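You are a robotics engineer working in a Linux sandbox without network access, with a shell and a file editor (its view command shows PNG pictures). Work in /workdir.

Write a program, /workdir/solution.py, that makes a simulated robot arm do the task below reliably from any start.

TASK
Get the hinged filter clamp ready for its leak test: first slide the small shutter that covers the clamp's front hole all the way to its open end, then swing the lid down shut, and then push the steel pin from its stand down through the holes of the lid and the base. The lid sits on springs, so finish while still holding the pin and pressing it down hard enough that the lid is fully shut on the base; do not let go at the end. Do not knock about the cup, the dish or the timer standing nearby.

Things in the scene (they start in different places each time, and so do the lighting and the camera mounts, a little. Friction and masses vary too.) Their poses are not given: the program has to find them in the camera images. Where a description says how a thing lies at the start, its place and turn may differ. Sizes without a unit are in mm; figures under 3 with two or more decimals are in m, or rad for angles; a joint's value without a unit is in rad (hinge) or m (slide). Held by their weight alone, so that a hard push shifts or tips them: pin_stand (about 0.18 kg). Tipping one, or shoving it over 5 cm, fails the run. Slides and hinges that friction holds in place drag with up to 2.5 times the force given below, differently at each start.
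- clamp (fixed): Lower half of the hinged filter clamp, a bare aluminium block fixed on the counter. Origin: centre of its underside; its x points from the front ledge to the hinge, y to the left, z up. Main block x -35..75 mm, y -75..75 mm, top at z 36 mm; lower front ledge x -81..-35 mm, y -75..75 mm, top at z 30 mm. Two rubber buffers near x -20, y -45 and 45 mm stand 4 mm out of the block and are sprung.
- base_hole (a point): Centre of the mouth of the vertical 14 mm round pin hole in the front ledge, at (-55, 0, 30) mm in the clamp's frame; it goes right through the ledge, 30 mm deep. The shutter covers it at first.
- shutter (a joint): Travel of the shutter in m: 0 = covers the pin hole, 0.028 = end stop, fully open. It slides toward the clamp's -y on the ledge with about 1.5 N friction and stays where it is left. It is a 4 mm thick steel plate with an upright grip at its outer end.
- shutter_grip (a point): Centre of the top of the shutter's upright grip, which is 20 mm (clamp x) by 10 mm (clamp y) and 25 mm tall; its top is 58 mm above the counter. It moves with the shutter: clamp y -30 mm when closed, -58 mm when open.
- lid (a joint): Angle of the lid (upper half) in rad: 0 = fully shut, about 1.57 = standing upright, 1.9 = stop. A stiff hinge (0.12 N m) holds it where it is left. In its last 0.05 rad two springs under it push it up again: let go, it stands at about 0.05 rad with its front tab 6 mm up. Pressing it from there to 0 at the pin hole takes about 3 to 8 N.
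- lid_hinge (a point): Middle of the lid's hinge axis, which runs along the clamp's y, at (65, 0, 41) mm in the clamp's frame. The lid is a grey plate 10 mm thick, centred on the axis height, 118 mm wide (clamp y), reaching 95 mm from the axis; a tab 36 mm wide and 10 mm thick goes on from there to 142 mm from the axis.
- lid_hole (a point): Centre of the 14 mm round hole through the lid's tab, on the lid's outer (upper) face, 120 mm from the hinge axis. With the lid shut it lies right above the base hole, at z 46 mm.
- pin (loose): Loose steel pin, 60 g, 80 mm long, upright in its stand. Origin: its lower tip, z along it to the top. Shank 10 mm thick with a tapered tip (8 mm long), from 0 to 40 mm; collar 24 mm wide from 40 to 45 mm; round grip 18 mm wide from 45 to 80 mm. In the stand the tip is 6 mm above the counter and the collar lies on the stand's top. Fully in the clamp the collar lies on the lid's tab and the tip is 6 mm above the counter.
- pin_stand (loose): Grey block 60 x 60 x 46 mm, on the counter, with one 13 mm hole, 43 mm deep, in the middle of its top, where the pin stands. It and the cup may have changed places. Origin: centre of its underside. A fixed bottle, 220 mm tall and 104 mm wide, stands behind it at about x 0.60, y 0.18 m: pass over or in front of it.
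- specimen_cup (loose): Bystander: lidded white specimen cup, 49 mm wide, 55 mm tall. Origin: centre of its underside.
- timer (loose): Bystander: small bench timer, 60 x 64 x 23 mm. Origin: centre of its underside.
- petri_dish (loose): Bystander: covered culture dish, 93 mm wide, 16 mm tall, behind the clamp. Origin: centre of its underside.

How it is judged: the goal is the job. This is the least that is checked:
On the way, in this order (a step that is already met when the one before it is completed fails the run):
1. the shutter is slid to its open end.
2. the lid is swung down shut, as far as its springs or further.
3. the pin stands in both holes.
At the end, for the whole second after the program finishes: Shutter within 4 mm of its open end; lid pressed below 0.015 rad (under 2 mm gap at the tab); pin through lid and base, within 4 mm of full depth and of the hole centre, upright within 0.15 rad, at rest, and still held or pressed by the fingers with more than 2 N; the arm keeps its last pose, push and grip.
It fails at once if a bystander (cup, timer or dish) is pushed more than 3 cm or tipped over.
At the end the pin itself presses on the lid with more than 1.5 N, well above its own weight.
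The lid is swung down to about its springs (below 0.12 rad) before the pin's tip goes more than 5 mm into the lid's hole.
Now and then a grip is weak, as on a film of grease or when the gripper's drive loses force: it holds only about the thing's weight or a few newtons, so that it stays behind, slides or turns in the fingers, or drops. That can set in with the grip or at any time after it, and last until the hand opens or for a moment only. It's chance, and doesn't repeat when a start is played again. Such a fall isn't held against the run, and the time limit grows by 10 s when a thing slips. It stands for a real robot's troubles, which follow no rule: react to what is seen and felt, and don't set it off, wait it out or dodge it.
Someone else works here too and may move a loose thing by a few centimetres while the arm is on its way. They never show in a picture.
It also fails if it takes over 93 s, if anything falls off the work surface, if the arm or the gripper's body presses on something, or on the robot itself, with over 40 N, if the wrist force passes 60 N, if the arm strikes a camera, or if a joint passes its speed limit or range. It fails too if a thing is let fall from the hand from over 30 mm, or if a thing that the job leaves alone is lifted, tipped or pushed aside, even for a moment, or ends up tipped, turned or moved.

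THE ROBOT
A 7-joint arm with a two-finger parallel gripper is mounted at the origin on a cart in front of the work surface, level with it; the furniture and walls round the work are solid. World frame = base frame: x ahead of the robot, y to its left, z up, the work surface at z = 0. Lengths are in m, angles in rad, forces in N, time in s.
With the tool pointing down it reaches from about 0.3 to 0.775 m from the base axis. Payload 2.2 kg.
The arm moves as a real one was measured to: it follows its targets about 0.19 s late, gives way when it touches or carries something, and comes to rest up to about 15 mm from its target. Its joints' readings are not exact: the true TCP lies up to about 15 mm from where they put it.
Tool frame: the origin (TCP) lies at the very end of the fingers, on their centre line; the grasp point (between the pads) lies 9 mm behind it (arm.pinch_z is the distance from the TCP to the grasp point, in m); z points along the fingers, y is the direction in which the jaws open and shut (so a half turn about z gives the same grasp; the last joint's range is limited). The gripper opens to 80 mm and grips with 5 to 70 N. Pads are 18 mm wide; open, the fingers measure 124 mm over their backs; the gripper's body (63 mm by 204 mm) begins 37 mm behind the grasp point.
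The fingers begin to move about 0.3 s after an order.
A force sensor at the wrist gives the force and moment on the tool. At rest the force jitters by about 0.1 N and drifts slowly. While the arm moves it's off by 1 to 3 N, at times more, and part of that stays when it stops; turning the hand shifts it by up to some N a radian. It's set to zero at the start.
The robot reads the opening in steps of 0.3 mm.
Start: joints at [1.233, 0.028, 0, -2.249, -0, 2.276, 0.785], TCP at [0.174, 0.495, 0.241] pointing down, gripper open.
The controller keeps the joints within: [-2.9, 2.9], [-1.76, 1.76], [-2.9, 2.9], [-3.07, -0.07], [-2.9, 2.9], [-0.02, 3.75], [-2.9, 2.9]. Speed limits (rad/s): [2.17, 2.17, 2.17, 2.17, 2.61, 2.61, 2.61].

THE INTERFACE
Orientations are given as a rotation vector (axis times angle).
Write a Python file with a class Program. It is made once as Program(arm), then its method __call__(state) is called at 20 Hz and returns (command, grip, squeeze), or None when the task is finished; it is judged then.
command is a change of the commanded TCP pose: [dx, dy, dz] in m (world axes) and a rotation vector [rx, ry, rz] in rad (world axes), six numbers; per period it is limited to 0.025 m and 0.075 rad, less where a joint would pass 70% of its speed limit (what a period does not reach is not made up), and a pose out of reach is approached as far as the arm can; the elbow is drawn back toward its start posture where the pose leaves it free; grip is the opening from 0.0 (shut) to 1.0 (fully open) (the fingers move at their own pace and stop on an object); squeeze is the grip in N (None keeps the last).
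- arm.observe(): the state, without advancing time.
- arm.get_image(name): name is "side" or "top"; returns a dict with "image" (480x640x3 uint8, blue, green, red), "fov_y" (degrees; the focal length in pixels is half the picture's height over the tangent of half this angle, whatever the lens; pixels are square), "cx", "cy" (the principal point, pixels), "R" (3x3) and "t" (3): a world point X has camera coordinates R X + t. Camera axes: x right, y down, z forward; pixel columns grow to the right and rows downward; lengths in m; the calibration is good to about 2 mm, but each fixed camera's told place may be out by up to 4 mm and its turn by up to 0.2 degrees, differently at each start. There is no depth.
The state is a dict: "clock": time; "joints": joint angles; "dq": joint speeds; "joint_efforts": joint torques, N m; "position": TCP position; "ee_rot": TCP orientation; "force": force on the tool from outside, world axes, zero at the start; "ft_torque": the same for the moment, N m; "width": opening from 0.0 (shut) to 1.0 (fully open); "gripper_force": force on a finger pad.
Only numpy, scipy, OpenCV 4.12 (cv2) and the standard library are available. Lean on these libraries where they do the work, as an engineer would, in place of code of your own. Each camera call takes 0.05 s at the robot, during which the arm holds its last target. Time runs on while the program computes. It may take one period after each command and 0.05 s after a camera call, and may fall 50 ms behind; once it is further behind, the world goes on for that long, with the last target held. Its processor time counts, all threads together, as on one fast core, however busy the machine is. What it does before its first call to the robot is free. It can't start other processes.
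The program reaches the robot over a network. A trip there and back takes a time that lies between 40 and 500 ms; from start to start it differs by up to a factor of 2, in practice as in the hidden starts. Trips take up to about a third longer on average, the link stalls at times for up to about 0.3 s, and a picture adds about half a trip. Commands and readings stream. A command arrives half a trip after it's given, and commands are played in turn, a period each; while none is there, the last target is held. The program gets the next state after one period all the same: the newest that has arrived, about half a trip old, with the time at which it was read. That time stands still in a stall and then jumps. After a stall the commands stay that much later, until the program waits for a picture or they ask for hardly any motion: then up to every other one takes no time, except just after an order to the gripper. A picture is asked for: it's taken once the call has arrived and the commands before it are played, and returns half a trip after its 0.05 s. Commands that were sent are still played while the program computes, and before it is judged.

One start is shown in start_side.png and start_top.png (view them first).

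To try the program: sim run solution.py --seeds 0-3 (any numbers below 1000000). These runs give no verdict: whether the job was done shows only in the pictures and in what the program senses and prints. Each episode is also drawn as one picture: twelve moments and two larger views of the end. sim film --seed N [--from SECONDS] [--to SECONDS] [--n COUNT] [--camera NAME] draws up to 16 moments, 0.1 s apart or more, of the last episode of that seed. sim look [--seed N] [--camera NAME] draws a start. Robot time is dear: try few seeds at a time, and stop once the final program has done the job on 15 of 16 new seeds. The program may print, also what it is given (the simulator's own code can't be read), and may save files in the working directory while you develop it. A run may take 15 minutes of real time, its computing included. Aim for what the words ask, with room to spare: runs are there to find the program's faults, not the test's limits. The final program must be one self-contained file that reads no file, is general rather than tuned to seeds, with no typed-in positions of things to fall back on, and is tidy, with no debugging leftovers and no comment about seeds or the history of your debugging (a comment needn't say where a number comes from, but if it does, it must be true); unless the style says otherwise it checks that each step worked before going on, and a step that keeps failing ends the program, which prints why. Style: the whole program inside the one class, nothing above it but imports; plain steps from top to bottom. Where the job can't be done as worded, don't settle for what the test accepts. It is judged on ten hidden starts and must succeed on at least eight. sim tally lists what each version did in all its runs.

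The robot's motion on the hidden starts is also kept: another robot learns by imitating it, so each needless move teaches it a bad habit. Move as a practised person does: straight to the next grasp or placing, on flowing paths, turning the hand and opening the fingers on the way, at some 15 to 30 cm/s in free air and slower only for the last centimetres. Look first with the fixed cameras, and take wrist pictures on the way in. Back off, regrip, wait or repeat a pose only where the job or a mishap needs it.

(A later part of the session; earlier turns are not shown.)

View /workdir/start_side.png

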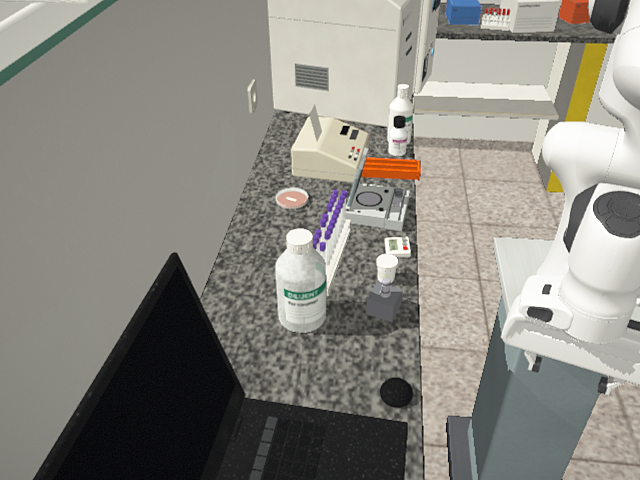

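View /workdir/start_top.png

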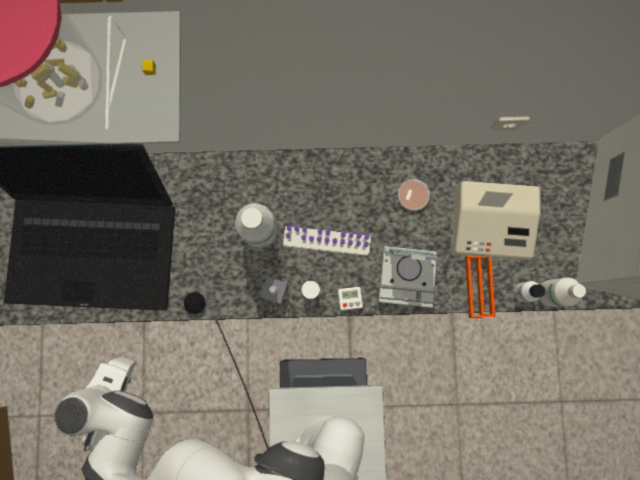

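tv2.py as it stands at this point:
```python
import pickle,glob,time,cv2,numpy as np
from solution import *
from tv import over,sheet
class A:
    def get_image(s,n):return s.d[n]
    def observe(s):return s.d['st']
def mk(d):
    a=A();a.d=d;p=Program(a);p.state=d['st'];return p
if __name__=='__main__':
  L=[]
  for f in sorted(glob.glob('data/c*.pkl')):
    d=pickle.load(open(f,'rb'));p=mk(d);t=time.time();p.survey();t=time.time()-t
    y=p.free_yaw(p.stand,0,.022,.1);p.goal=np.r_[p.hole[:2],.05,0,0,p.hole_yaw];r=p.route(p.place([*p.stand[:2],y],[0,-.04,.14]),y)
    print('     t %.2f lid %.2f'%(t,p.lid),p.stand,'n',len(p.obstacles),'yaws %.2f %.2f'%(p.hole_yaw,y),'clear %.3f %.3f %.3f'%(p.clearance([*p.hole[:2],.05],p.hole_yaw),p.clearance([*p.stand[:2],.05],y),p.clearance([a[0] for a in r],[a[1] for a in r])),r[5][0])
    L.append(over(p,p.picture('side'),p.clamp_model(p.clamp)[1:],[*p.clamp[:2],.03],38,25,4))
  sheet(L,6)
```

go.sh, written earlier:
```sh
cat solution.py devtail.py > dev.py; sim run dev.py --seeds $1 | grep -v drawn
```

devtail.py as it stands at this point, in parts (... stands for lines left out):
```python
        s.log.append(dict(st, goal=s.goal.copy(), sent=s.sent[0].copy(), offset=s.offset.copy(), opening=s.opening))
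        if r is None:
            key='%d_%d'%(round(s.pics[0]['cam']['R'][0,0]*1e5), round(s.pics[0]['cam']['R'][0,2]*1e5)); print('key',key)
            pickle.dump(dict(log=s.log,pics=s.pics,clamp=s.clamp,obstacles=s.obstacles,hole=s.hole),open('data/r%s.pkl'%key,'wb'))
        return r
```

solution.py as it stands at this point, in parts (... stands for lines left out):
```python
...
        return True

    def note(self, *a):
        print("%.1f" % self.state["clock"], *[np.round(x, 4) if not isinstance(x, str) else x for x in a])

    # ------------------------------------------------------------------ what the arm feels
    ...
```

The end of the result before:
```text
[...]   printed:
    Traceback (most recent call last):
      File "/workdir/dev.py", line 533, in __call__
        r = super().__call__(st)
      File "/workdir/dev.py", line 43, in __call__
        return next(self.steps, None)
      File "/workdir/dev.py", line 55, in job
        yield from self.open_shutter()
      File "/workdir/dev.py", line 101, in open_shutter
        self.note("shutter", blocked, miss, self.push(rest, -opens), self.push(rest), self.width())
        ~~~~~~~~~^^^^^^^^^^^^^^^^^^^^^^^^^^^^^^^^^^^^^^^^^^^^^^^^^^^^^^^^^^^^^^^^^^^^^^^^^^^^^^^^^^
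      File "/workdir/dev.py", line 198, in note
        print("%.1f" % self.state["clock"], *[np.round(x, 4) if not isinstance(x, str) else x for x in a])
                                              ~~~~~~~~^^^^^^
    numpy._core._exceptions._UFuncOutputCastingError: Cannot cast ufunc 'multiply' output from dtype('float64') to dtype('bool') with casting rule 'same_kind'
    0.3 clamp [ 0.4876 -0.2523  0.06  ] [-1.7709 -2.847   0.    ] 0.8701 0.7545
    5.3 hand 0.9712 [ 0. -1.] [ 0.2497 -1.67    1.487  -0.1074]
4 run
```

```bash
cd /workdir; sed -i 's/np.round(x, 4) if not isinstance(x, str) else x/np.round(x, 4) if not isinstance(x, (str, bool)) else x/' solution.py; sh go.sh 0; cat > tr.py <<'E'
import pickle,glob,sys,os,numpy as np
from scipy.spatial.transform import Rotation as Ro
np.set_printoptions(precision=1,suppress=True,linewidth=200)
f='data/r%s.pkl'%sys.argv[1] if sys.argv[1]!='last' else max(glob.glob('data/r*.pkl'),key=os.path.getmtime)
D=pickle.load(open(f,'rb'));L=D['log'];t0,t1,k=float(sys.argv[2]),float(sys.argv[3]),int(sys.argv[4])
for i in range(0,len(L),k):
    l=L[i]
    if t0<=l['clock']<=t1: print('%.2f'%l['clock'],(l['position']+l['offset'][:3])*1e3,'err',(l['position']-L[max(i-6,0)]['goal'][:3])*1e3,'tilt',(Ro.from_rotvec(l['ee_rot']).apply([0,0,1])[:2])*1e3,'F',l['force'],'w %.1f %.0f'%(l['width']*80,l['gripper_force']))
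E
python3 tr.py last 3.5 40 3
```

```text
seed 0: ran (25.26 s, 0.47 s of it while the program computed)
  peaks (forces smoothed over 0.04 s; joint_speed as a share of its limit): {'wrist_N': 20.77, 'joint_speed': 0.3}
  printed:
    0.3 clamp [ 0.5243 -0.258  -0.296 ] [-5.103  12.0597  0.    ] 0.8891 0.7346
    5.3 hand 0.9535 [-0.5  1.5] [ 0.9793  2.5691 -2.2565  0.1607]
    7.6 shutter True -0.0104 7.5757 0.9778 0.05
    11.6 lid True -0.0065 19.3968
    14.8 hand 0.9303 [ 1.   -3.75] [-1.191   9.088  -2.7171 -2.0713]
    14.8 stand [0.4464 0.1895 0.26  ] [0.473  0.7958] 0.701
    17.3 grasp False [-0.2013 -0.2223 49.6454] 0.0168 [ 0.1203  0.8297 -0.5452] 49.8315
    21.0 hand 0.8975 [ 0.  -1.5] [ 0.3465 13.4801 -3.1975 -1.7709]
    21.0 hover [-1.770000e-02  1.051000e-01 -1.094000e-01  1.731826e+02] 0.0168
    23.6 seat True [-0.2988  0.2046  5.5494] [-5.8065  2.7623 15.408 ] 0.0168
    Done: the pin is home and pressing the lid shut.
    key 405_196
1 run
3.55 [398.6 -49.3 161. ] err [-5.1  9.4  5. ] tilt [ 8.7 -0.9] F [ 1.4 -1.5 -0.7] w 50.0 0
3.69 [408.4 -81.6 156.3] err [-6.6 12.4  5.9] tilt [7.3 5.7] F [ 0.9 -1.4 -0. ] w 50.0 0
3.85 [ 419.4 -118.2  151.4] err [-6.6 11.2  6.4] tilt [8.  7.7] F [ 1.4 -1.2  0.3] w 50.0 0
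4.00 [ 429.6 -153.9  146.6] err [-6.9 11.1  7.2] tilt [10.   5.6] F [ 0.3 -0.4 -0.3] w 50.0 0
4.14 [ 438.9 -189.3  142. ] err [-7.8 11.4  8.2] tilt [14.7 -1.5] F [ 0.9 -2.3 -0.4] w 50.0 0
4.30 [ 449.2 -227.8  136.2] err [-6.9  7.6  8.4] tilt [ 21.1 -13.5] F [ 1.4 -2.   0.5] w 50.0 0
4.45 [ 455.6 -256.1  126. ] err [-5.2  2.  10.8] tilt [ 18.6 -20. ] F [ 1.7 -2.1  0.1] w 50.0 0
4.60 [ 456.2 -268.3  108.7] err [-3.8 -2.6 10.4] tilt [  2.3 -13.4] F [ 1.4 -1.7 -0.2] w 50.0 0
4.74 [ 456.5 -270.5   94.8] err [-3.  -3.1  2.6] tilt [ -9.  -13.2] F [ 0.9 -2.  -0.5] w 50.0 0
4.90 [ 458.3 -268.    89. ] err [-1.2 -0.5 -3. ] tilt [-12.3  -8.4] F [ 1.2 -1.3 -0.5] w 50.0 0
5.04 [ 460.  -267.3   88.9] err [ 0.5  0.1 -3.1] tilt [-8.4 -3.7] F [ 0.8 -1.6 -0.1] w 50.0 0
5.41 [ 461.8 -265.5   85.4] err [ 1.3 -0.6 -4.3] tilt [-4.9  5.2] F [ 0.8 -1.2 -0.1] w 50.0 0
5.56 [ 461.8 -265.6   85.2] err [ 1.3 -0.7 -4.5] tilt [-4.9  6. ] F [ 1.1 -1.5  0.1] w 50.0 0
5.72 [ 463.1 -266.    84.7] err [ 2.8 -0.9 -2.5] tilt [1.1 4.1] F [ 1.3 -1.5  0.3] w 50.0 0
5.87 [ 463.5 -267.    78.6] err [ 3.6 -0.6  3.6] tilt [6.4 2.2] F [ 1.3 -1.7  0.8] w 50.0 0
6.01 [ 461.8 -267.7   65.8] err [ 2.3 -0.3  5.8] tilt [ 5.2 -0.4] F [ 1.1 -0.9  0.3] w 50.0 0
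6.17 [ 458.9 -268.2   51. ] err [-0.2  0.3  2.1] tilt [ 1.1 -1.9] F [ 0.6 -1.2 -0.1] w 50.0 0
6.31 [ 456.6 -271.8   43.5] err [-0.7  2.9 -0.8] tilt [-3.5  0.6] F [ 0.6 -1.  -0.7] w 50.0 0
6.46 [ 454.4 -282.2   42.5] err [ 0.2  2.3 -1.5] tilt [-1.1  0.8] F [ 1.  -1.3 -0.4] w 50.0 0
6.62 [ 450.5 -295.5   43.7] err [-0.7 -0.9 -0.3] tilt [1.4 1.2] F [ 0.8 -1.2  0. ] w 50.0 0
6.77 [ 448.4 -302.2   43.7] err [ 0.2  2.1 -0.3] tilt [1.2 6.2] F [ 1.7  1.1 -0.9] w 50.0 1
6.92 [ 447.2 -306.2   43.7] err [ 1.3  5.7 -0.3] tilt [-0.3  6.4] F [0.9 1.6 0.3] w 50.0 1
7.06 [ 446.2 -309.6   43.8] err [ 2.1  8.2 -0.2] tilt [-1.7  5.4] F [1.1 1.7 0.2] w 50.0 1
7.21 [ 444.6 -314.6   43.8] err [ 2.3  8.9 -0.2] tilt [-2.3  5. ] F [1.1 1.8 0.1] w 50.0 1
7.37 [ 442.8 -320.4   43.8] err [ 2.2  8.9 -0.2] tilt [-2.7  6.2] F [4.  8.3 1.8] w 50.0 6
7.52 [ 442.9 -320.3   43.6] err [ 3.9 14.6 -0.4] tilt [-4.3 12.7] F [2.  5.6 0.6] w 50.0 3
7.67 [ 442.3 -309.4   48.6] err [ 4.8 17.4 -0.5] tilt [-4.6 15.6] F [1.9 6.3 0.9] w 50.0 4
7.81 [ 442.4 -309.4   48.5] err [ 4.9 17.4 -0.6] tilt [-4.6 16.8] F [1.6 6.4 2.2] w 50.0 4
7.96 [ 442.5 -309.3   48.5] err [ 3.9 15.2 -0.7] tilt [-4.8 16.9] F [0.8 3.5 1.4] w 50.0 2
8.10 [ 442.9 -308.6   49.4] err [-1.   4.7 -1.1] tilt [-6.4 13.6] F [ 1.  -1.3 -0.3] w 50.0 0
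8.27 [ 450.  -303.4   58.7] err [-1.5 -2.5 -4. ] tilt [-2.4  7.8] F [ 0.8 -1.6 -1.1] w 50.0 0
8.41 [ 462.  -294.5   79.8] err [ -1.   -1.5 -10.1] tilt [-3.  10.2] F [ 0.5 -1.5 -0.7] w 50.0 0
8.56 [ 480.5 -287.   113.6] err [ 0.1 -0.2 -8. ] tilt [-0.7 12.6] F [ 1.  -1.8 -0.1] w 47.3 0
8.71 [ 498.9 -279.9  149.6] err [-0.   0.7 -4. ] tilt [ 2.5 14. ] F [ 1.1 -2.2  0.8] w 33.4 0
8.86 [ 516.3 -273.1  182.8] err [-1.4  1.6 -2. ] tilt [ 5. 15.] F [ 0.4 -1.3 -0.3] w 18.6 0
9.01 [ 536.1 -268.8  206.6] err [-4.4  3.2  2. ] tilt [ 9. 14.] F [ 0.7 -1.3  1.4] w 3.8 0
9.17 [ 560.8 -267.8  216.8] err [-8.4  5.8  8.9] tilt [12.1 13.2] F [ 1.  -1.3  0.7] w 0.5 0
9.32 [ 585.1 -270.1  212.1] err [-8.4  5.4  8.4] tilt [17.4  9.5] F [ 2.1 -1.4  0.9] w 0.5 0
9.45 [ 595.4 -271.7  194.8] err [-5.7  4.5  7.9] tilt [12.8  9.9] F [ 1.9 -1.4  1.1] w 0.5 0
9.62 [ 597.1 -272.9  166.5] err [-3.7  3.2  1.3] tilt [5.9 9. ] F [ 2.1 -1.6 -0.2] w 0.5 0
9.76 [ 594.1 -272.   150.8] err [ 1.   1.7 -0.2] tilt [3.  8.1] F [ 1.3 -1.5 -0.3] w 0.5 0
9.90 [ 586.6 -269.9  144.5] err [11.4 -1.6 -2.3] tilt [7.6 4.5] F [ 3.3 -1.4  1.9] w 0.5 1
10.07 [ 571.7 -265.2  141.9] err [15.7 -2.8  0.5] tilt [13.3  1.4] F [ 3.7 -1.   1.1] w 0.5 1
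10.21 [ 554.5 -259.9  135.4] err [16.4 -2.9  3.3] tilt [13.5  0.9] F [ 2.7 -0.9  0.8] w 0.5 1
10.37 [ 535.6 -253.8  123.1] err [13.3 -1.6  3.6] tilt [13.5  0.4] F [ 3.7 -1.8 -0.2] w 0.5 1
10.52 [ 521.  -248.9  107.5] err [11.8 -0.8  3.7] tilt [15.3 -1.5] F [ 5.  -1.9 -1.1] w 0.5 2
10.67 [ 511.  -245.5   90.6] err [11.8 -0.5  4.8] tilt [19.6 -5.1] F [ 6.4 -2.3  0.5] w 0.5 3
10.81 [ 505.1 -243.5   74.5] err [12.4 -0.3  7.6] tilt [23.  -8.3] F [ 6.3 -2.7  0.3] w 0.5 3
10.97 [ 499.9 -241.9   59.3] err [9.7 0.4 5.6] tilt [17.8 -7. ] F [ 2.8 -1.3  0.9] w 0.5 1
11.11 [ 498.3 -241.7   54.1] err [8.4 0.6 7.8] tilt [16.3 -6.7] F [ 1.4 -0.1  7.7] w 0.5 4
11.27 [ 498.3 -241.7   54. ] err [ 8.5  0.6 14.3] tilt [16.2 -6.7] F [0.9 0.2 9.4] w 0.5 5
11.41 [ 498.3 -241.6   52.5] err [ 8.7  0.5 19.6] tilt [16.9 -7.2] F [-4.3  2.9 22.4] w 0.5 12
11.57 [ 498.2 -241.8   46.6] err [ 8.8  0.5 26.4] tilt [17.  -6.9] F [-3.6  2.9 19.2] w 0.5 10
11.71 [ 498.2 -241.8   46.6] err [ 8.9  0.4 28.6] tilt [17.  -6.8] F [-3.9  3.  19.6] w 0.5 10
11.85 [ 498.2 -241.8   46.6] err [ 8.8  0.5 28.4] tilt [17.  -6.7] F [-3.3  2.2 18.1] w 0.5 9
12.02 [ 498.5 -240.9   47.1] err [ 8.1  1.3 19.9] tilt [16.6 -5.3] F [2.6 0.8 5.7] w 2.5 3
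12.17 [ 499.1 -236.4   52.8] err [5.6 5.5 0.1] tilt [8.6 2.8] F [ 0.8 -1.4 -1.5] w 16.1 0
12.31 [ 497.9 -237.    69.4] err [  2.6   2.4 -12.5] tilt [-1.9  8.3] F [ 1.1 -1.9 -0.7] w 30.2 0
12.47 [ 496.1 -230.9   97.2] err [ 8.  -7.2 -9.9] tilt [1.  9.5] F [ 0.8 -1.5  0.6] w 45.8 0
12.61 [ 489.6 -209.7  116. ] err [ 13.1 -15.4  -5.4] tilt [12.2  3.9] F [ 0.7 -1.8  1. ] w 49.8 0
12.77 [ 478.8 -168.2  124.1] err [10.2 -9.7 -1.2] tilt [3.5 8.6] F [ 0.4 -1.5  0.4] w 50.0 0
12.91 [ 471.2 -128.8  126.2] err [ 8.2 -7.3 -1.6] tilt [-1.7 11.4] F [ 0.9 -1.3 -0.4] w 50.0 0
13.07 [464.8 -88.  127.8] err [ 5.7 -3.7 -2.4] tilt [-3.9 12.4] F [ 1.5 -0.7 -0.1] w 50.0 0
13.20 [460.9 -55.  129.9] err [ 4.4 -8.1 -2.5] tilt [-4.8 12.3] F [ 0.8 -1.3  0.3] w 50.0 0
13.37 [457.6 -13.8 133.4] err [ 2.8 -4.2 -1.5] tilt [-4.2 11.1] F [ 1.1 -0.9 -0.4] w 50.0 0
13.52 [455.4  23.6 136.4] err [ 2.  -4.2 -0.9] tilt [-1.1 10.2] F [ 0.5 -0.2  0.1] w 50.0 0
13.66 [453.5  58.9 138.9] err [ 1.6 -6.4 -0.8] tilt [ 3.1 10.5] F [ 1.1 -1.3  0.1] w 50.0 0
13.82 [447.2  97.4 140.5] err [-2.5 -5.2 -1.5] tilt [-0.9 10.3] F [ 0.4 -1.7 -0.3] w 50.0 0
13.97 [442.2 129.8 141.9] err [-4.9 -5.5 -0.1] tilt [2.2 7.8] F [ 0.  -0.   1.3] w 50.0 0
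14.11 [440.2 146.3 139.4] err [-5.8 -1.7  2.5] tilt [1.9 1.2] F [0.8 0.1 0.6] w 50.0 0
14.27 [440.1 149.7 134.5] err [-5.8  1.  -0.5] tilt [-1.9  2.8] F [ 0.6 -1.1 -0.2] w 50.0 0
14.42 [441.  147.1 132.9] err [-4.9 -1.6 -2.1] tilt [-3.8  2.9] F [ 1.2 -1.  -0.1] w 50.0 0
14.57 [441.8 145.7 133. ] err [-4.2 -2.9 -2. ] tilt [-3.1  2.3] F [ 1.  -1.3  0.2] w 50.0 0
14.97 [440.1 142.1 133.3] err [-4.3 -2.3 -2.1] tilt [-2.7  0.6] F [ 1.  -1.  -0.1] w 50.0 0
15.12 [440.2 142.1 133.4] err [-4.2 -2.3 -2. ] tilt [-2.5  0.5] F [ 0.7 -1.1 -0.1] w 50.0 0
15.28 [442.4 145.1 133.6] err [-2.1 -2.1 -0.2] tilt [-0.3  1.7] F [ 1.2 -1.8  0.1] w 50.0 0
15.42 [444.3 156.2 130.1] err [-0.8 -4.8  3.7] tilt [0.8 2. ] F [ 0.7 -1.9  0.9] w 50.0 0
15.57 [444.5 175.4 120.3] err [-1.5 -3.9  4.7] tilt [1.3 2.3] F [ 0.9 -1.3  0.5] w 50.0 0
15.72 [444.2 187.7 108.8] err [-2.2 -0.9  4.5] tilt [-0.  3.] F [ 1.3 -0.1  0.5] w 50.0 0
15.88 [444.5 190.   94.4] err [-2.   0.5  2.1] tilt [-1.6  3. ] F [ 1.4 -0.6 -0.2] w 50.0 0
16.02 [444.9 188.2  82.8] err [-1.5 -1.3  2.5] tilt [-2.   2.7] F [ 1.2 -1.6  0.1] w 50.0 0
16.18 [445.4 188.1  70.7] err [-1.1 -1.4  2.3] tilt [-3.6  5.8] F [ 1.  -1.4  0.1] w 50.0 0
16.33 [445.3 188.7  60.6] err [-1.1 -0.7  1.7] tilt [-6.6  9.1] F [ 0.9 -1.  -0.1] w 50.0 0
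16.40 [445.4 188.8  57.4] err [-1.  -0.7  1.3] tilt [-7.8  9.2] F [ 0.4 -1.4 -0.3] w 50.0 0
16.62 [445.9 188.8  54.6] err [-0.5 -0.7 -1.4] tilt [-8.1  7.1] F [ 1.1 -0.9 -0. ] w 50.0 0
16.78 [446.1 188.9  54.6] err [-0.3 -0.6 -1.4] tilt [-7.   5.8] F [ 1.  -1.  -0.1] w 42.2 0
16.93 [446.2 188.7  54.7] err [-0.2 -0.8 -1.3] tilt [-6.2  4.3] F [ 1.  -0.2 -0. ] w 28.7 1
17.08 [446.7 189.5  55.7] err [ 0.3  0.  -0.3] tilt [-3.1  3.7] F [ 1.1 -0.8 -0.4] w 16.8 50
17.22 [446.8 189.1  55.7] err [ 0.4 -0.3 -0.3] tilt [-2.7  2.2] F [ 0.9 -0.4 -0.7] w 16.8 50
17.38 [446.7 189.1  55.6] err [ 0.3 -0.3 -0.4] tilt [-2.3  0.7] F [ 1.1 -0.5 -0.7] w 16.8 50
17.52 [446.7 189.1  55.5] err [ 0.3 -0.3 -0.5] tilt [-1.9 -0.6] F [ 0.9 -0.3 -0.7] w 16.8 50
17.68 [446.4 188.9  56.3] err [ 0.  -0.6 -6.2] tilt [-2.9 -2.9] F [ 0.7 -0.4 -1.9] w 16.8 50
17.83 [446.8 188.1  65.4] err [  0.3  -1.4 -14.6] tilt [-6.7 -8. ] F [ 0.8 -0.1 -1.7] w 16.8 50
17.98 [449.5 192.1  82.6] err [  1.6  -1.6 -15.1] tilt [ -8.3 -11.5] F [-0.1 -0.2 -1.1] w 16.8 50
18.12 [450.7 192.1 100.8] err [ 2.7 -1.6 -9.6] tilt [ -5.3 -12.4] F [ 1.  -0.8 -0.6] w 16.8 50
18.27 [450.3 191.6 112.2] err [ 2.3 -1.8  0.4] tilt [  0.6 -10.8] F [ 1.  -1.  -0.3] w 16.8 50
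18.43 [448.6 187.6 114.7] err [ 0.1  3.5 -3.2] tilt [ -0.8 -10.3] F [ 0.4 -0.1 -0.9] w 16.8 50
18.58 [450.1 169.8 120.2] err [  0.3  13.9 -10.8] tilt [ -6.3 -12.6] F [ 0.5  0.7 -1. ] w 16.8 50
18.73 [455.9 135.3 129.6] err [ 4.2 15.6 -6.1] tilt [ 0.8 -9.2] F [ 1.3 -0.3 -0.1] w 16.8 50
18.88 [458.   94.3 134.2] err [ 4.4 12.  -2. ] tilt [ 3.4 -6.5] F [ 1.6 -0.6 -0.4] w 16.8 50
19.03 [457.6  55.1 135. ] err [ 2.2 10.2 -1.6] tilt [ 0.8 -6.2] F [ 0.6 -1.2 -0.8] w 16.8 50
19.18 [457.5  20.1 135.3] err [ 0.3 12.7 -1.7] tilt [-0.3 -6.1] F [ 0.4 -0.8 -0.5] w 16.8 50
19.33 [456.5 -18.5 135.5] err [-2.6 11.6 -1.9] tilt [-0.3 -5.4] F [ 0.6 -1.6 -1.8] w 16.8 50
19.48 [454.9 -54.8 137.1] err [-6.1 12.8 -0.7] tilt [ 3.8 -5.2] F [-0.2 -1.4 -1.3] w 16.8 50
19.63 [457.6 -90.8 139.5] err [-5.1 14.2  1.3] tilt [ 2.9 -8.4] F [ 0.6 -0.4 -0.7] w 16.8 50
19.78 [ 460.6 -127.4  139.8] err [-4.1 15.1  1.1] tilt [-2.6 -9.9] F [ 1.3 -1.2 -1. ] w 16.8 50
19.93 [ 462.2 -164.6  139.6] err [-4.3 15.3  0.6] tilt [ -5.  -10.5] F [ 0.8 -1.4 -1. ] w 16.8 50
20.08 [ 463.2 -201.2  140. ] err [-5.1 14.3  1.3] tilt [ -5.7 -10.6] F [ 0.9 -1.7 -1.6] w 16.8 50
20.23 [ 464.9 -229.6  137.4] err [-4.3  4.6  5.7] tilt [ -0.1 -11.2] F [ 0.6 -3.  -0.7] w 16.8 50
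20.38 [ 465.3 -239.2  128.3] err [-4.  -3.2  5.1] tilt [ -5.7 -10.2] F [ 1.1 -2.3 -0.8] w 16.8 50
20.53 [ 466.4 -237.2  119.8] err [-2.9 -1.3 -1.8] tilt [-10.3  -9.5] F [ 1.3 -1.4 -1.3] w 16.8 50
20.68 [ 467.5 -235.1  117.6] err [-1.7  0.9 -4.1] tilt [-11.7  -6.9] F [ 1.4 -1.3 -1.1] w 16.8 50
21.07 [ 469.1 -235.9  118.3] err [-0.1 -0.  -3.2] tilt [-6.1 -2.5] F [ 0.9 -1.3 -0.8] w 16.8 50
21.21 [ 469.2 -235.9  118.3] err [-0.1 -0.1 -3.2] tilt [-5.6 -1.7] F [ 0.8 -1.4 -0.9] w 16.8 50
21.36 [ 469.4 -235.5  118.2] err [ 0.1  0.3 -3. ] tilt [-5.  -0.3] F [ 0.9 -1.2 -0.6] w 16.8 50
21.52 [ 469.8 -235.5  117.1] err [ 0.6  0.4 -1.1] tilt [-2.9  0.6] F [ 0.8 -1.3 -0.5] w 16.8 50
21.66 [ 470.  -235.6  113.2] err [0.8 0.2 0.6] tilt [-1.7  0.6] F [ 0.9 -1.  -1. ] w 16.8 50
21.82 [ 469.9 -235.7  106.5] err [ 0.7  0.2 -0. ] tilt [-2.   0.6] F [ 1.5 -1.1 -0.7] w 16.8 50
21.97 [ 469.8 -235.6   99.9] err [ 0.5  0.3 -0.6] tilt [-2.5  0.6] F [ 0.8 -1.1 -0.7] w 16.8 50
22.12 [ 469.3 -235.6   93.7] err [-0.   0.3 -0.8] tilt [-3.5  1. ] F [-0.1 -1.8  0.2] w 16.8 50
22.15 [ 468.9 -235.8   92.4] err [-0.4  0.2  4.8] tilt [-4.3  1.4] F [-0.7 -1.5  0. ] w 16.8 50
22.42 [ 468.1 -235.9   80. ] err [-1.2  0.1  1. ] tilt [-4.6  1.1] F [ 0.7 -1.3 -1.1] w 16.8 50
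22.56 [ 468.3 -235.4   75.6] err [-1.   0.6  5.6] tilt [-4.6  0.6] F [ 0.7 -1.7 -0.5] w 16.8 50
22.71 [ 468.2 -235.3   70.3] err [-1.1  0.7  8.2] tilt [-3.3 -0.1] F [ 1.1 -1.4 -0.5] w 16.8 50
22.87 [ 468.  -235.2   62.5] err [-1.3  0.7  5.7] tilt [-2.8 -0.5] F [ 1.5 -0.7 -0.9] w 16.8 50
23.02 [ 468.8 -235.7   58.6] err [-0.5  0.3  6.3] tilt [-1.4 -0.8] F [-0.9 -0.8  5. ] w 16.8 50
23.16 [ 468.8 -235.8   58.3] err [-0.5  0.2 10.4] tilt [-0.6  0.7] F [-1.5 -0.6  5.6] w 16.8 50
23.31 [ 468.8 -235.8   56.6] err [-0.5  0.2 13.3] tilt [0.8 1.2] F [-2.  -0.   7.2] w 16.8 50
23.46 [ 468.8 -235.9   55.2] err [-0.5  0.1 16.4] tilt [2.3 1.6] F [-4.2  1.2 13.8] w 16.8 50
23.61 [ 468.9 -235.9   55.2] err [-0.4  0.1 20.9] tilt [2.9 2.3] F [-5.1  1.6 14.7] w 16.8 50
```

View /workdir/pics/film_20_0.png

```bash
cd /workdir; ls -t pics | head -3; sh go.sh 1-6
```

```text
The path /workdir/pics/film_20_0.png does not exist. Please provide a valid path.
```

```text
film_40_0.png
film_39_3.png
film_39_2.png
seed 1: ran (25.72 s, 0.45 s of it while the program computed)
  peaks (forces smoothed over 0.04 s; joint_speed as a share of its limit): {'wrist_N': 19.84, 'joint_speed': 0.29}
  printed:
    0.3 clamp [ 0.4887 -0.2178  0.272 ] [ 1.1524 -8.3462  0.    ] 0.9122 0.7527
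    5.3 hand 0.9179 [0.5 1. ] [-1.3387  1.6643 -1.4419  0.1071]
    7.7 shutter True -0.0073 10.7277 3.8115 0.05
    11.8 lid True -0.0054 18.0092
    15.2 hand 0.861 [ 1.5 -2.5] [-4.0127  6.7547 -2.7253 -1.6324]
    15.2 stand [0.5014 0.2708 0.07  ] [ 0.0576 -0.6796] 0.8252
    17.7 grasp False [-0.2655 -1.5345 49.9779] 0.0168 [-0.1909  0.5493 -0.7328] 49.9858
    21.8 hand 0.8328 [ 0.   -1.75] [-1.5962  8.9355 -2.84   -1.6453]
    21.8 hover [ 5.10000e-03 -4.12000e-02  4.17000e-02 -6.74271e+01] 0.0168
    24.2 seat True [ 0.3507 -0.8268  5.1027] [-5.3971  2.5476 14.7799] 0.0168
    Done: the pin is home and pressing the lid shut.
    key -1925_369
seed 2: ran (14.59 s, 0.39 s of it while the program computed)
  peaks (forces smoothed over 0.04 s; joint_speed as a share of its limit): {'wrist_N': 32.26, 'joint_speed': 0.23}
  printed:
    0.3 clamp [ 0.4792 -0.245  -0.248 ] [ 2.0873 12.3816  0.    ] 0.8627 0.7329
    5.1 hand 0.9262 [-1.75  2.  ] [ 3.9517  3.5152 -3.0269  0.2116]
    7.5 shutter False -0.0113 8.1812 2.8254 0.05
    9.3 hand 0.9024 [-0.25  0.25] [ 4.2496  3.5136 -3.0898  0.2139]
    10.4 shutter True 0.0451 8.764 17.9032 0.05
    12.2 hand 0.8735 [0.   0.25] [ 4.2481  3.5316 -3.1095  0.215 ]
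    13.2 shutter True 0.0455 7.139 15.623 0.05
    Stopped: the shutter's end stop was not felt where it should be
    key -2888_-625
seed 3: ran (27.1 s, 0.62 s of it while the program computed)
  peaks (forces smoothed over 0.04 s; joint_speed as a share of its limit): {'wrist_N': 21.81, 'joint_speed': 0.26}
  printed:
    0.3 clamp [ 0.4876 -0.2523  0.06  ] [-1.7709 -2.847   0.    ] 0.8701 0.7545
    5.3 hand 0.9712 [ 0. -1.] [ 0.2497 -1.67    1.487  -0.1074]
    7.4 shutter True -0.0025 8.9833 2.6512 0.05
    11.4 lid True -0.006 20.6049
    14.4 hand 0.913 [ 0.75 -1.75] [-1.7236  0.5442 -2.8296 -1.8   ]
    14.4 stand [0.4443 0.1355 0.06  ] [-10.3013  27.617 ] 0.4195
    15.6 hand 0.9213 [ 0.25 -1.75] [-1.9691  0.5906 -2.8233 -1.8013]
    15.6 stand [0.4543 0.1054 1.17  ] [  9.9941 -30.1873] 0.5013
    16.7 hand 0.9349 [ 0.   -1.75] [-1.9728  0.6274 -2.829  -1.7987]
    16.7 stand [ 0.4372  0.1358 -0.06  ] [-17.0936  30.4629] 0.4359
    19.4 grasp False [-2.25000e-02 -5.65300e-01  4.85155e+01] 0.0005 [0.0563 0.2061 0.0611] 0.0
    22.8 hand 0.9679 [ 0. -2.] [-0.275   0.6021 -2.7864 -1.8774]
    22.8 hover [ 1.36000e-02 -4.66000e-02  4.93000e-02 -7.87526e+01] 0.0005
    25.6 seat True [-0.3997 -0.1528 -1.9239] [-7.9271  4.2704 18.1021] 0.0005
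    Done: the pin is home and pressing the lid shut.
    key -1249_-426
seed 4: ran (15.92 s, 0.41 s of it while the program computed)
  peaks (forces smoothed over 0.04 s; joint_speed as a share of its limit): {'wrist_N': 27.6, 'joint_speed': 0.3}
  printed:
    0.4 clamp [ 0.5615 -0.2589 -0.252 ] [6.9944 5.1794 0.    ] 0.9145 0.5928
    6.0 hand 0.8684 [0.75 2.  ] [-2.3919  3.1855 -2.9126  0.2171]
    8.5 shutter False -0.0082 9.2077 1.2308 0.05
    10.4 hand 0.7821 [-0.25 -0.25] [-2.0215  2.8568 -2.5397  0.1957]
    11.6 shutter True 0.045 10.1564 12.2283 0.0498
    13.3 hand 0.8091 [0.  0.5] [-2.0478  3.0066 -2.7134  0.205 ]
    14.5 shutter True 0.0461 8.233 9.3477 0.0498
    Stopped: the shutter's end stop was not felt where it should be
    key -3139_296
seed 5: ran (14.08 s, 0.34 s of it while the program computed)
  peaks (forces smoothed over 0.04 s; joint_speed as a share of its limit): {'wrist_N': 30.82, 'joint_speed': 0.24}
  printed:
    0.3 clamp [ 0.5149 -0.2315 -0.128 ] [2.0056 0.1406 0.    ] 0.8809 0.6743
    5.2 hand 0.9511 [0.5 0.5] [-1.2499  0.7968 -0.7085  0.0515]
    7.3 shutter True -0.0068 6.8958 0.9262 0.05
    9.1 hand 0.9432 [-0.25  0.5 ] [-0.9706  1.0931 -1.1059  0.0726]
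    10.0 shutter True 0.0454 7.1427 18.331 0.05
    11.8 hand 0.9396 [0.   0.25] [-0.9764  1.1806 -1.2035  0.0778]
    12.7 shutter True 0.0458 7.0113 18.256 0.05
    Stopped: the shutter's end stop was not felt where it should be
    key -1838_52
seed 6: ran (24.83 s, 0.44 s of it while the program computed)
  peaks (forces smoothed over 0.04 s; joint_speed as a share of its limit): {'wrist_N': 22.21, 'joint_speed': 0.25}
  printed:
    0.3 clamp [ 0.4756 -0.2586 -0.072 ] [-2.4489  5.8335  0.    ] 0.8721 0.7477
    5.6 hand 0.9473 [-0.25  0.75] [ 0.4724  1.2971 -1.1302  0.0805]
    8.0 shutter True -0.0058 10.586 2.3993 0.05
    12.1 lid True -0.0049 19.3017
    15.0 hand 0.9426 [ 0.75 -2.75] [-1.1284  3.4891 -2.5401 -1.5691]
    15.0 stand [0.4378 0.0392 0.06  ] [0.5703 0.0777] 0.8267
    17.5 grasp False [-0.0823 -0.4081 48.9479] 0.0168 [ 0.1808 -0.0525 -1.0481] 49.9525
    20.9 hand 0.9406 [ 0.25 -2.25] [-0.2762  6.8163 -2.6768 -1.7626]
    20.9 hover [-4.321000e-01 -1.888000e-01  2.045000e-01 -3.253733e+02] 0.0168
    23.3 seat True [-0.1594 -0.5625  5.8561] [-6.3798  3.6922 16.2079] 0.0168
    Done: the pin is home and pressing the lid shut.
    key 2294_-134
6 run
```

View /workdir/pics/film_40_0.png

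```bash
cd /workdir; python3 tr.py -2888_-625 5.9 8.2 1; cat > pv.py <<'E'
import pickle,glob,sys,os,numpy as np,cv2
from tv2 import *
rows=[]
for k in sys.argv[1:]:
    D=pickle.load(open('data/r%s.pkl'%k,'rb'));r=[]
    for P in D['pics'][3:]:
        if P['name']!='side':continue
        p=Program(None);r.append(over(p,P['cam'],[],P['st']['position']+P['offset'][:3]-[0,0,.02],32,45,5))
    rows.append(np.hstack((r+[0*r[0]]*6)[:6]))
cv2.imwrite('pics/a.png',np.vstack(rows))
E
python3 pv.py 405_196 -1925_369 -1249_-426 2294_-134
```

View /workdir/pics/a.png

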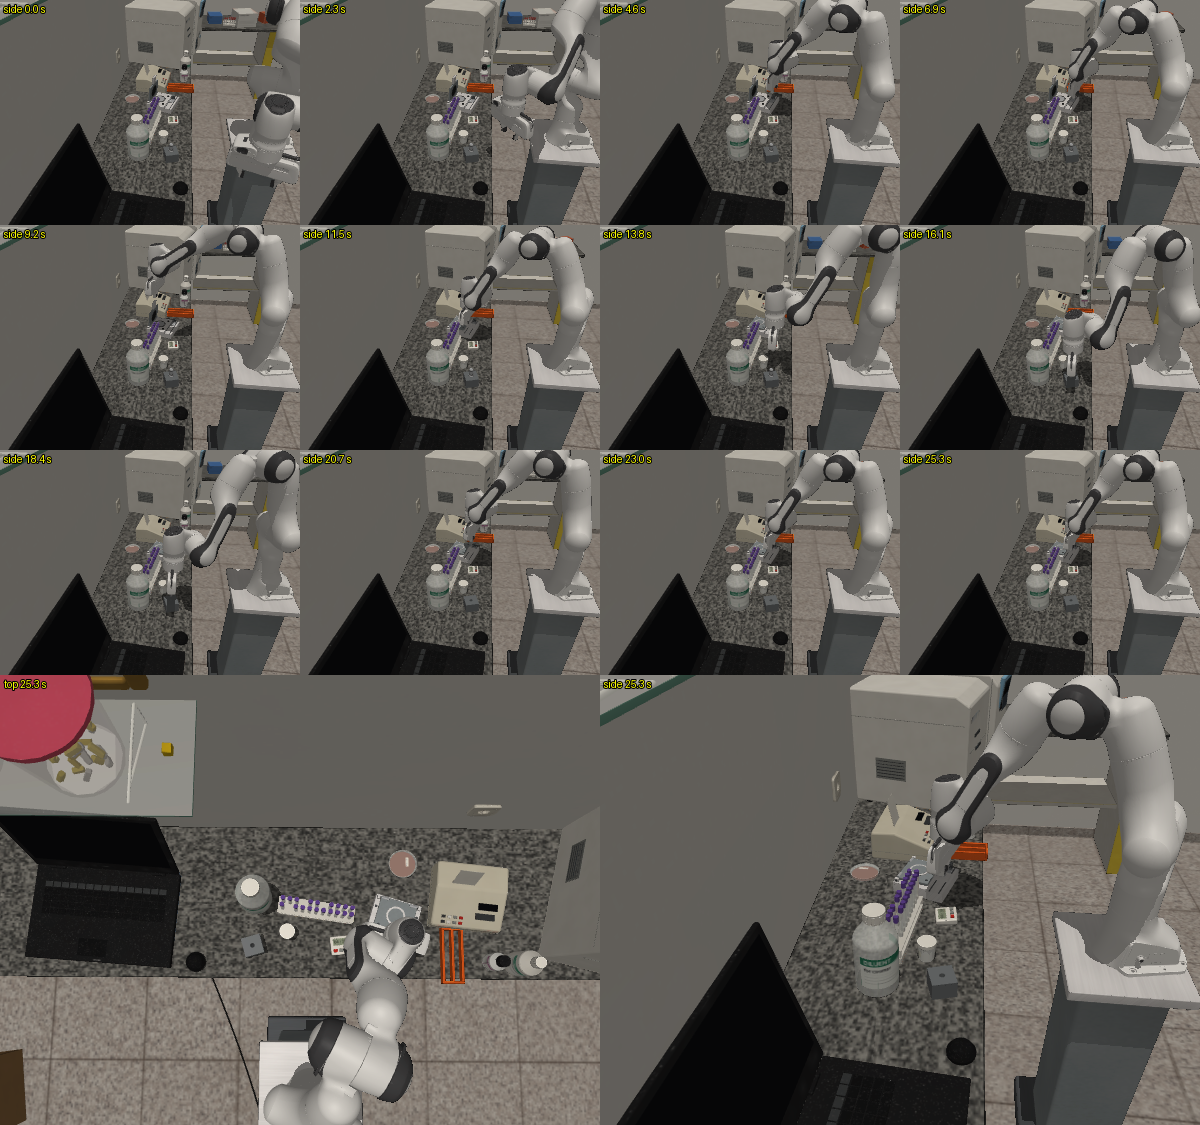

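```text
5.93 [ 419.5 -257.7   50.2] err [1.  0.7 1.6] tilt [-3.6 -7.4] F [-0.8 -0.5 -0.7] w 50.0 0
5.97 [ 418.5 -258.6   47.5] err [0.3 1.2 1.1] tilt [-5.2 -7.5] F [-0.6  0.4 -0.5] w 50.0 0
6.03 [ 417.  -260.5   44.6] err [-0.6  1.5 -0.3] tilt [-8.2 -5.7] F [-0.7  0.7 -0.1] w 50.0 0
6.08 [ 416.  -263.    43.2] err [-0.9  1.8 -1. ] tilt [-9.1 -4.5] F [-0.7  0.2 -0.5] w 50.0 0
6.13 [ 415.2 -266.5   42.6] err [-0.9  1.5 -1.4] tilt [-8.4 -4. ] F [-0.3  0.1 -0.3] w 50.0 0
6.18 [ 414.4 -270.6   42.5] err [-0.8  0.8 -1.5] tilt [-6.7 -3.9] F [-0.4  0.5 -0.2] w 50.0 0
6.23 [ 413.5 -274.9   42.7] err [-0.9 -0.2 -1.3] tilt [-4.9 -3.6] F [-0.2 -0.3 -0.1] w 50.0 0
6.28 [ 412.6 -278.5   43. ] err [-0.9 -0.4 -1. ] tilt [-3.6 -3.1] F [-0.3 -1.  -0.2] w 50.0 0
6.33 [ 411.5 -282.7   43.4] err [-1.1 -1.1 -0.6] tilt [-2.2 -2.2] F [-0.3 -0.3 -0.1] w 50.0 0
6.38 [ 410.5 -286.4   43.7] err [-1.3 -1.5 -0.3] tilt [-1.2 -1. ] F [ 1.   1.8 -2.6] w 50.0 2
6.43 [ 409.9 -289.    43.6] err [-1.  -0.7 -0.4] tilt [-1.   2.2] F [-0.1  2.7  1.1] w 50.0 2
6.48 [ 409.5 -290.5   43.5] err [-0.6  1.2 -0.5] tilt [-1.1  5. ] F [-0.2  3.  -0. ] w 50.0 2
6.53 [ 409.1 -291.9   43.5] err [-0.2  2.9 -0.5] tilt [-1.   6.7] F [ 0.5  2.7 -0.1] w 50.0 2
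6.58 [ 408.8 -293.3   43.5] err [ 0.2  4.3 -0.5] tilt [-1.1  7.6] F [-0.2  2.8  0.3] w 50.0 2
6.63 [ 408.4 -294.7   43.5] err [ 0.4  5.4 -0.5] tilt [-1.4  7.8] F [-0.6  2.8 -0.1] w 50.0 2
6.68 [ 408.1 -296.1   43.5] err [ 0.7  6.3 -0.5] tilt [-1.9  7.5] F [-0.8  3.1  0.3] w 50.0 2
6.73 [ 407.8 -297.3   43.5] err [ 0.9  7.2 -0.5] tilt [-2.4  7.2] F [-0.2  3.1  0.2] w 50.0 2
6.78 [ 407.5 -298.4   43.5] err [ 1.1  8.1 -0.5] tilt [-2.8  7. ] F [-0.4  3.4  0.3] w 50.0 2
6.83 [ 407.1 -299.9   43.5] err [ 1.2  8.5 -0.5] tilt [-3.2  6.9] F [-0.4  3.3  0.6] w 50.0 2
6.88 [ 406.7 -301.4   43.5] err [ 1.3  8.9 -0.5] tilt [-3.4  6.9] F [-0.2  3.3  0.7] w 50.0 2
6.93 [ 406.2 -303.1   43.5] err [ 1.3  9.1 -0.5] tilt [-3.5  6.8] F [-0.5  3.2  0.7] w 50.0 2
6.98 [ 405.7 -305.    43.5] err [ 1.3  9.2 -0.5] tilt [-3.6  6.8] F [-0.4  3.1  0.6] w 50.0 2
7.03 [ 405.2 -306.9   43.5] err [ 1.3  9.2 -0.5] tilt [-3.7  6.7] F [-0.7  3.4  0.5] w 50.0 2
7.08 [ 404.8 -308.6   43.5] err [ 1.4  9.5 -0.5] tilt [-3.8  6.7] F [-0.4  3.2  0.2] w 50.0 2
7.13 [ 404.1 -311.    43.5] err [ 1.2  9.1 -0.5] tilt [-3.9  6.7] F [-0.3  3.1  0.5] w 50.0 2
7.18 [ 404.1 -311.3   43.5] err [ 1.7 10.6 -0.5] tilt [-4.7 10. ] F [-1.5  4.2 -0.2] w 50.0 1
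7.23 [ 404.  -311.5   43.4] err [ 2.1 12.4 -0.6] tilt [-5.6 12.1] F [-0.3  7.3  2. ] w 50.0 4
7.28 [ 404.  -311.5   43.4] err [ 2.5 14.2 -0.6] tilt [-6.1 13.7] F [-0.3  7.1  2.3] w 50.0 4
7.33 [ 404.  -311.5   43.4] err [ 2.9 15.8 -0.6] tilt [-6.5 15.2] F [-0.5  7.4  1.2] w 50.0 4
7.38 [ 404.  -311.6   43.3] err [ 3.2 17.  -0.7] tilt [-6.8 16.5] F [-0.2  7.8  1.3] w 50.0 4
7.43 [ 404.  -311.6   43.3] err [ 3.5 17.8 -0.7] tilt [-6.9 17.4] F [-0.3  7.9  1.6] w 50.0 4
7.48 [ 404.  -311.6   43.3] err [ 3.6 18.2 -0.7] tilt [-6.9 18.1] F [-0.4  8.3  1.8] w 50.0 4
7.53 [ 404.1 -311.6   43.2] err [ 3.6 18.3 -0.8] tilt [-6.9 18.7] F [-0.5  8.2  2.6] w 50.0 4
7.58 [ 404.1 -311.6   43.2] err [ 3.7 18.4 -0.8] tilt [-7.  19.1] F [-0.7  8.6  2.9] w 50.0 4
7.62 [ 404.1 -311.6   43.2] err [ 3.7 18.3 -0.8] tilt [-7.  19.5] F [-1.1  8.7  3.1] w 50.0 4
7.68 [ 404.1 -311.6   43.2] err [ 3.7 18.3 -0.8] tilt [-7.1 19.9] F [-1.   8.4  3.6] w 50.0 4
7.73 [ 404.1 -311.6   43.1] err [ 3.7 18.3 -0.9] tilt [-7.1 20.3] F [-1.1  8.7  3.9] w 50.0 4
7.78 [ 404.1 -311.6   43.1] err [ 3.7 18.4 -0.9] tilt [-7.1 20.6] F [-1.3  8.5  4.8] w 50.0 4
7.83 [ 404.2 -311.6   43.1] err [ 3.7 18.2 -0.9] tilt [-7.  20.7] F [-0.8  7.5  3.3] w 50.0 4
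7.88 [ 404.2 -311.5   43.2] err [ 3.6 17.6 -1. ] tilt [-7.  20.8] F [0.3 5.6 0.2] w 50.0 3
7.93 [ 404.1 -311.4   43.2] err [ 3.1 16.2 -1.2] tilt [-7.4 20.5] F [ 0.7  3.3 -1.7] w 50.0 2
7.98 [ 404.1 -311.2   43.3] err [ 2.3 13.4 -1.6] tilt [-8.2 19.2] F [-0.4  2.6 -1.4] w 50.0 1
8.03 [ 404.  -311.    43.4] err [ 1.2  9.5 -2.2] tilt [-7.5 15.7] F [-0.7  0.6 -0.6] w 50.0 0
8.08 [ 404.3 -310.7   43.8] err [ 0.2  4.8 -2.5] tilt [-5.3 10.7] F [-0.8 -0.4  0.1] w 50.0 0
8.13 [ 404.7 -309.3   44.7] err [-0.8  0.7 -2.6] tilt [-4.8  8.2] F [-1.  -0.6 -0.3] w 50.0 0
8.18 [ 405.6 -306.7   46.2] err [-1.3 -2.1 -2.7] tilt [-4.3  7.3] F [-0.8 -1.2 -0.3] w 50.0 0
```

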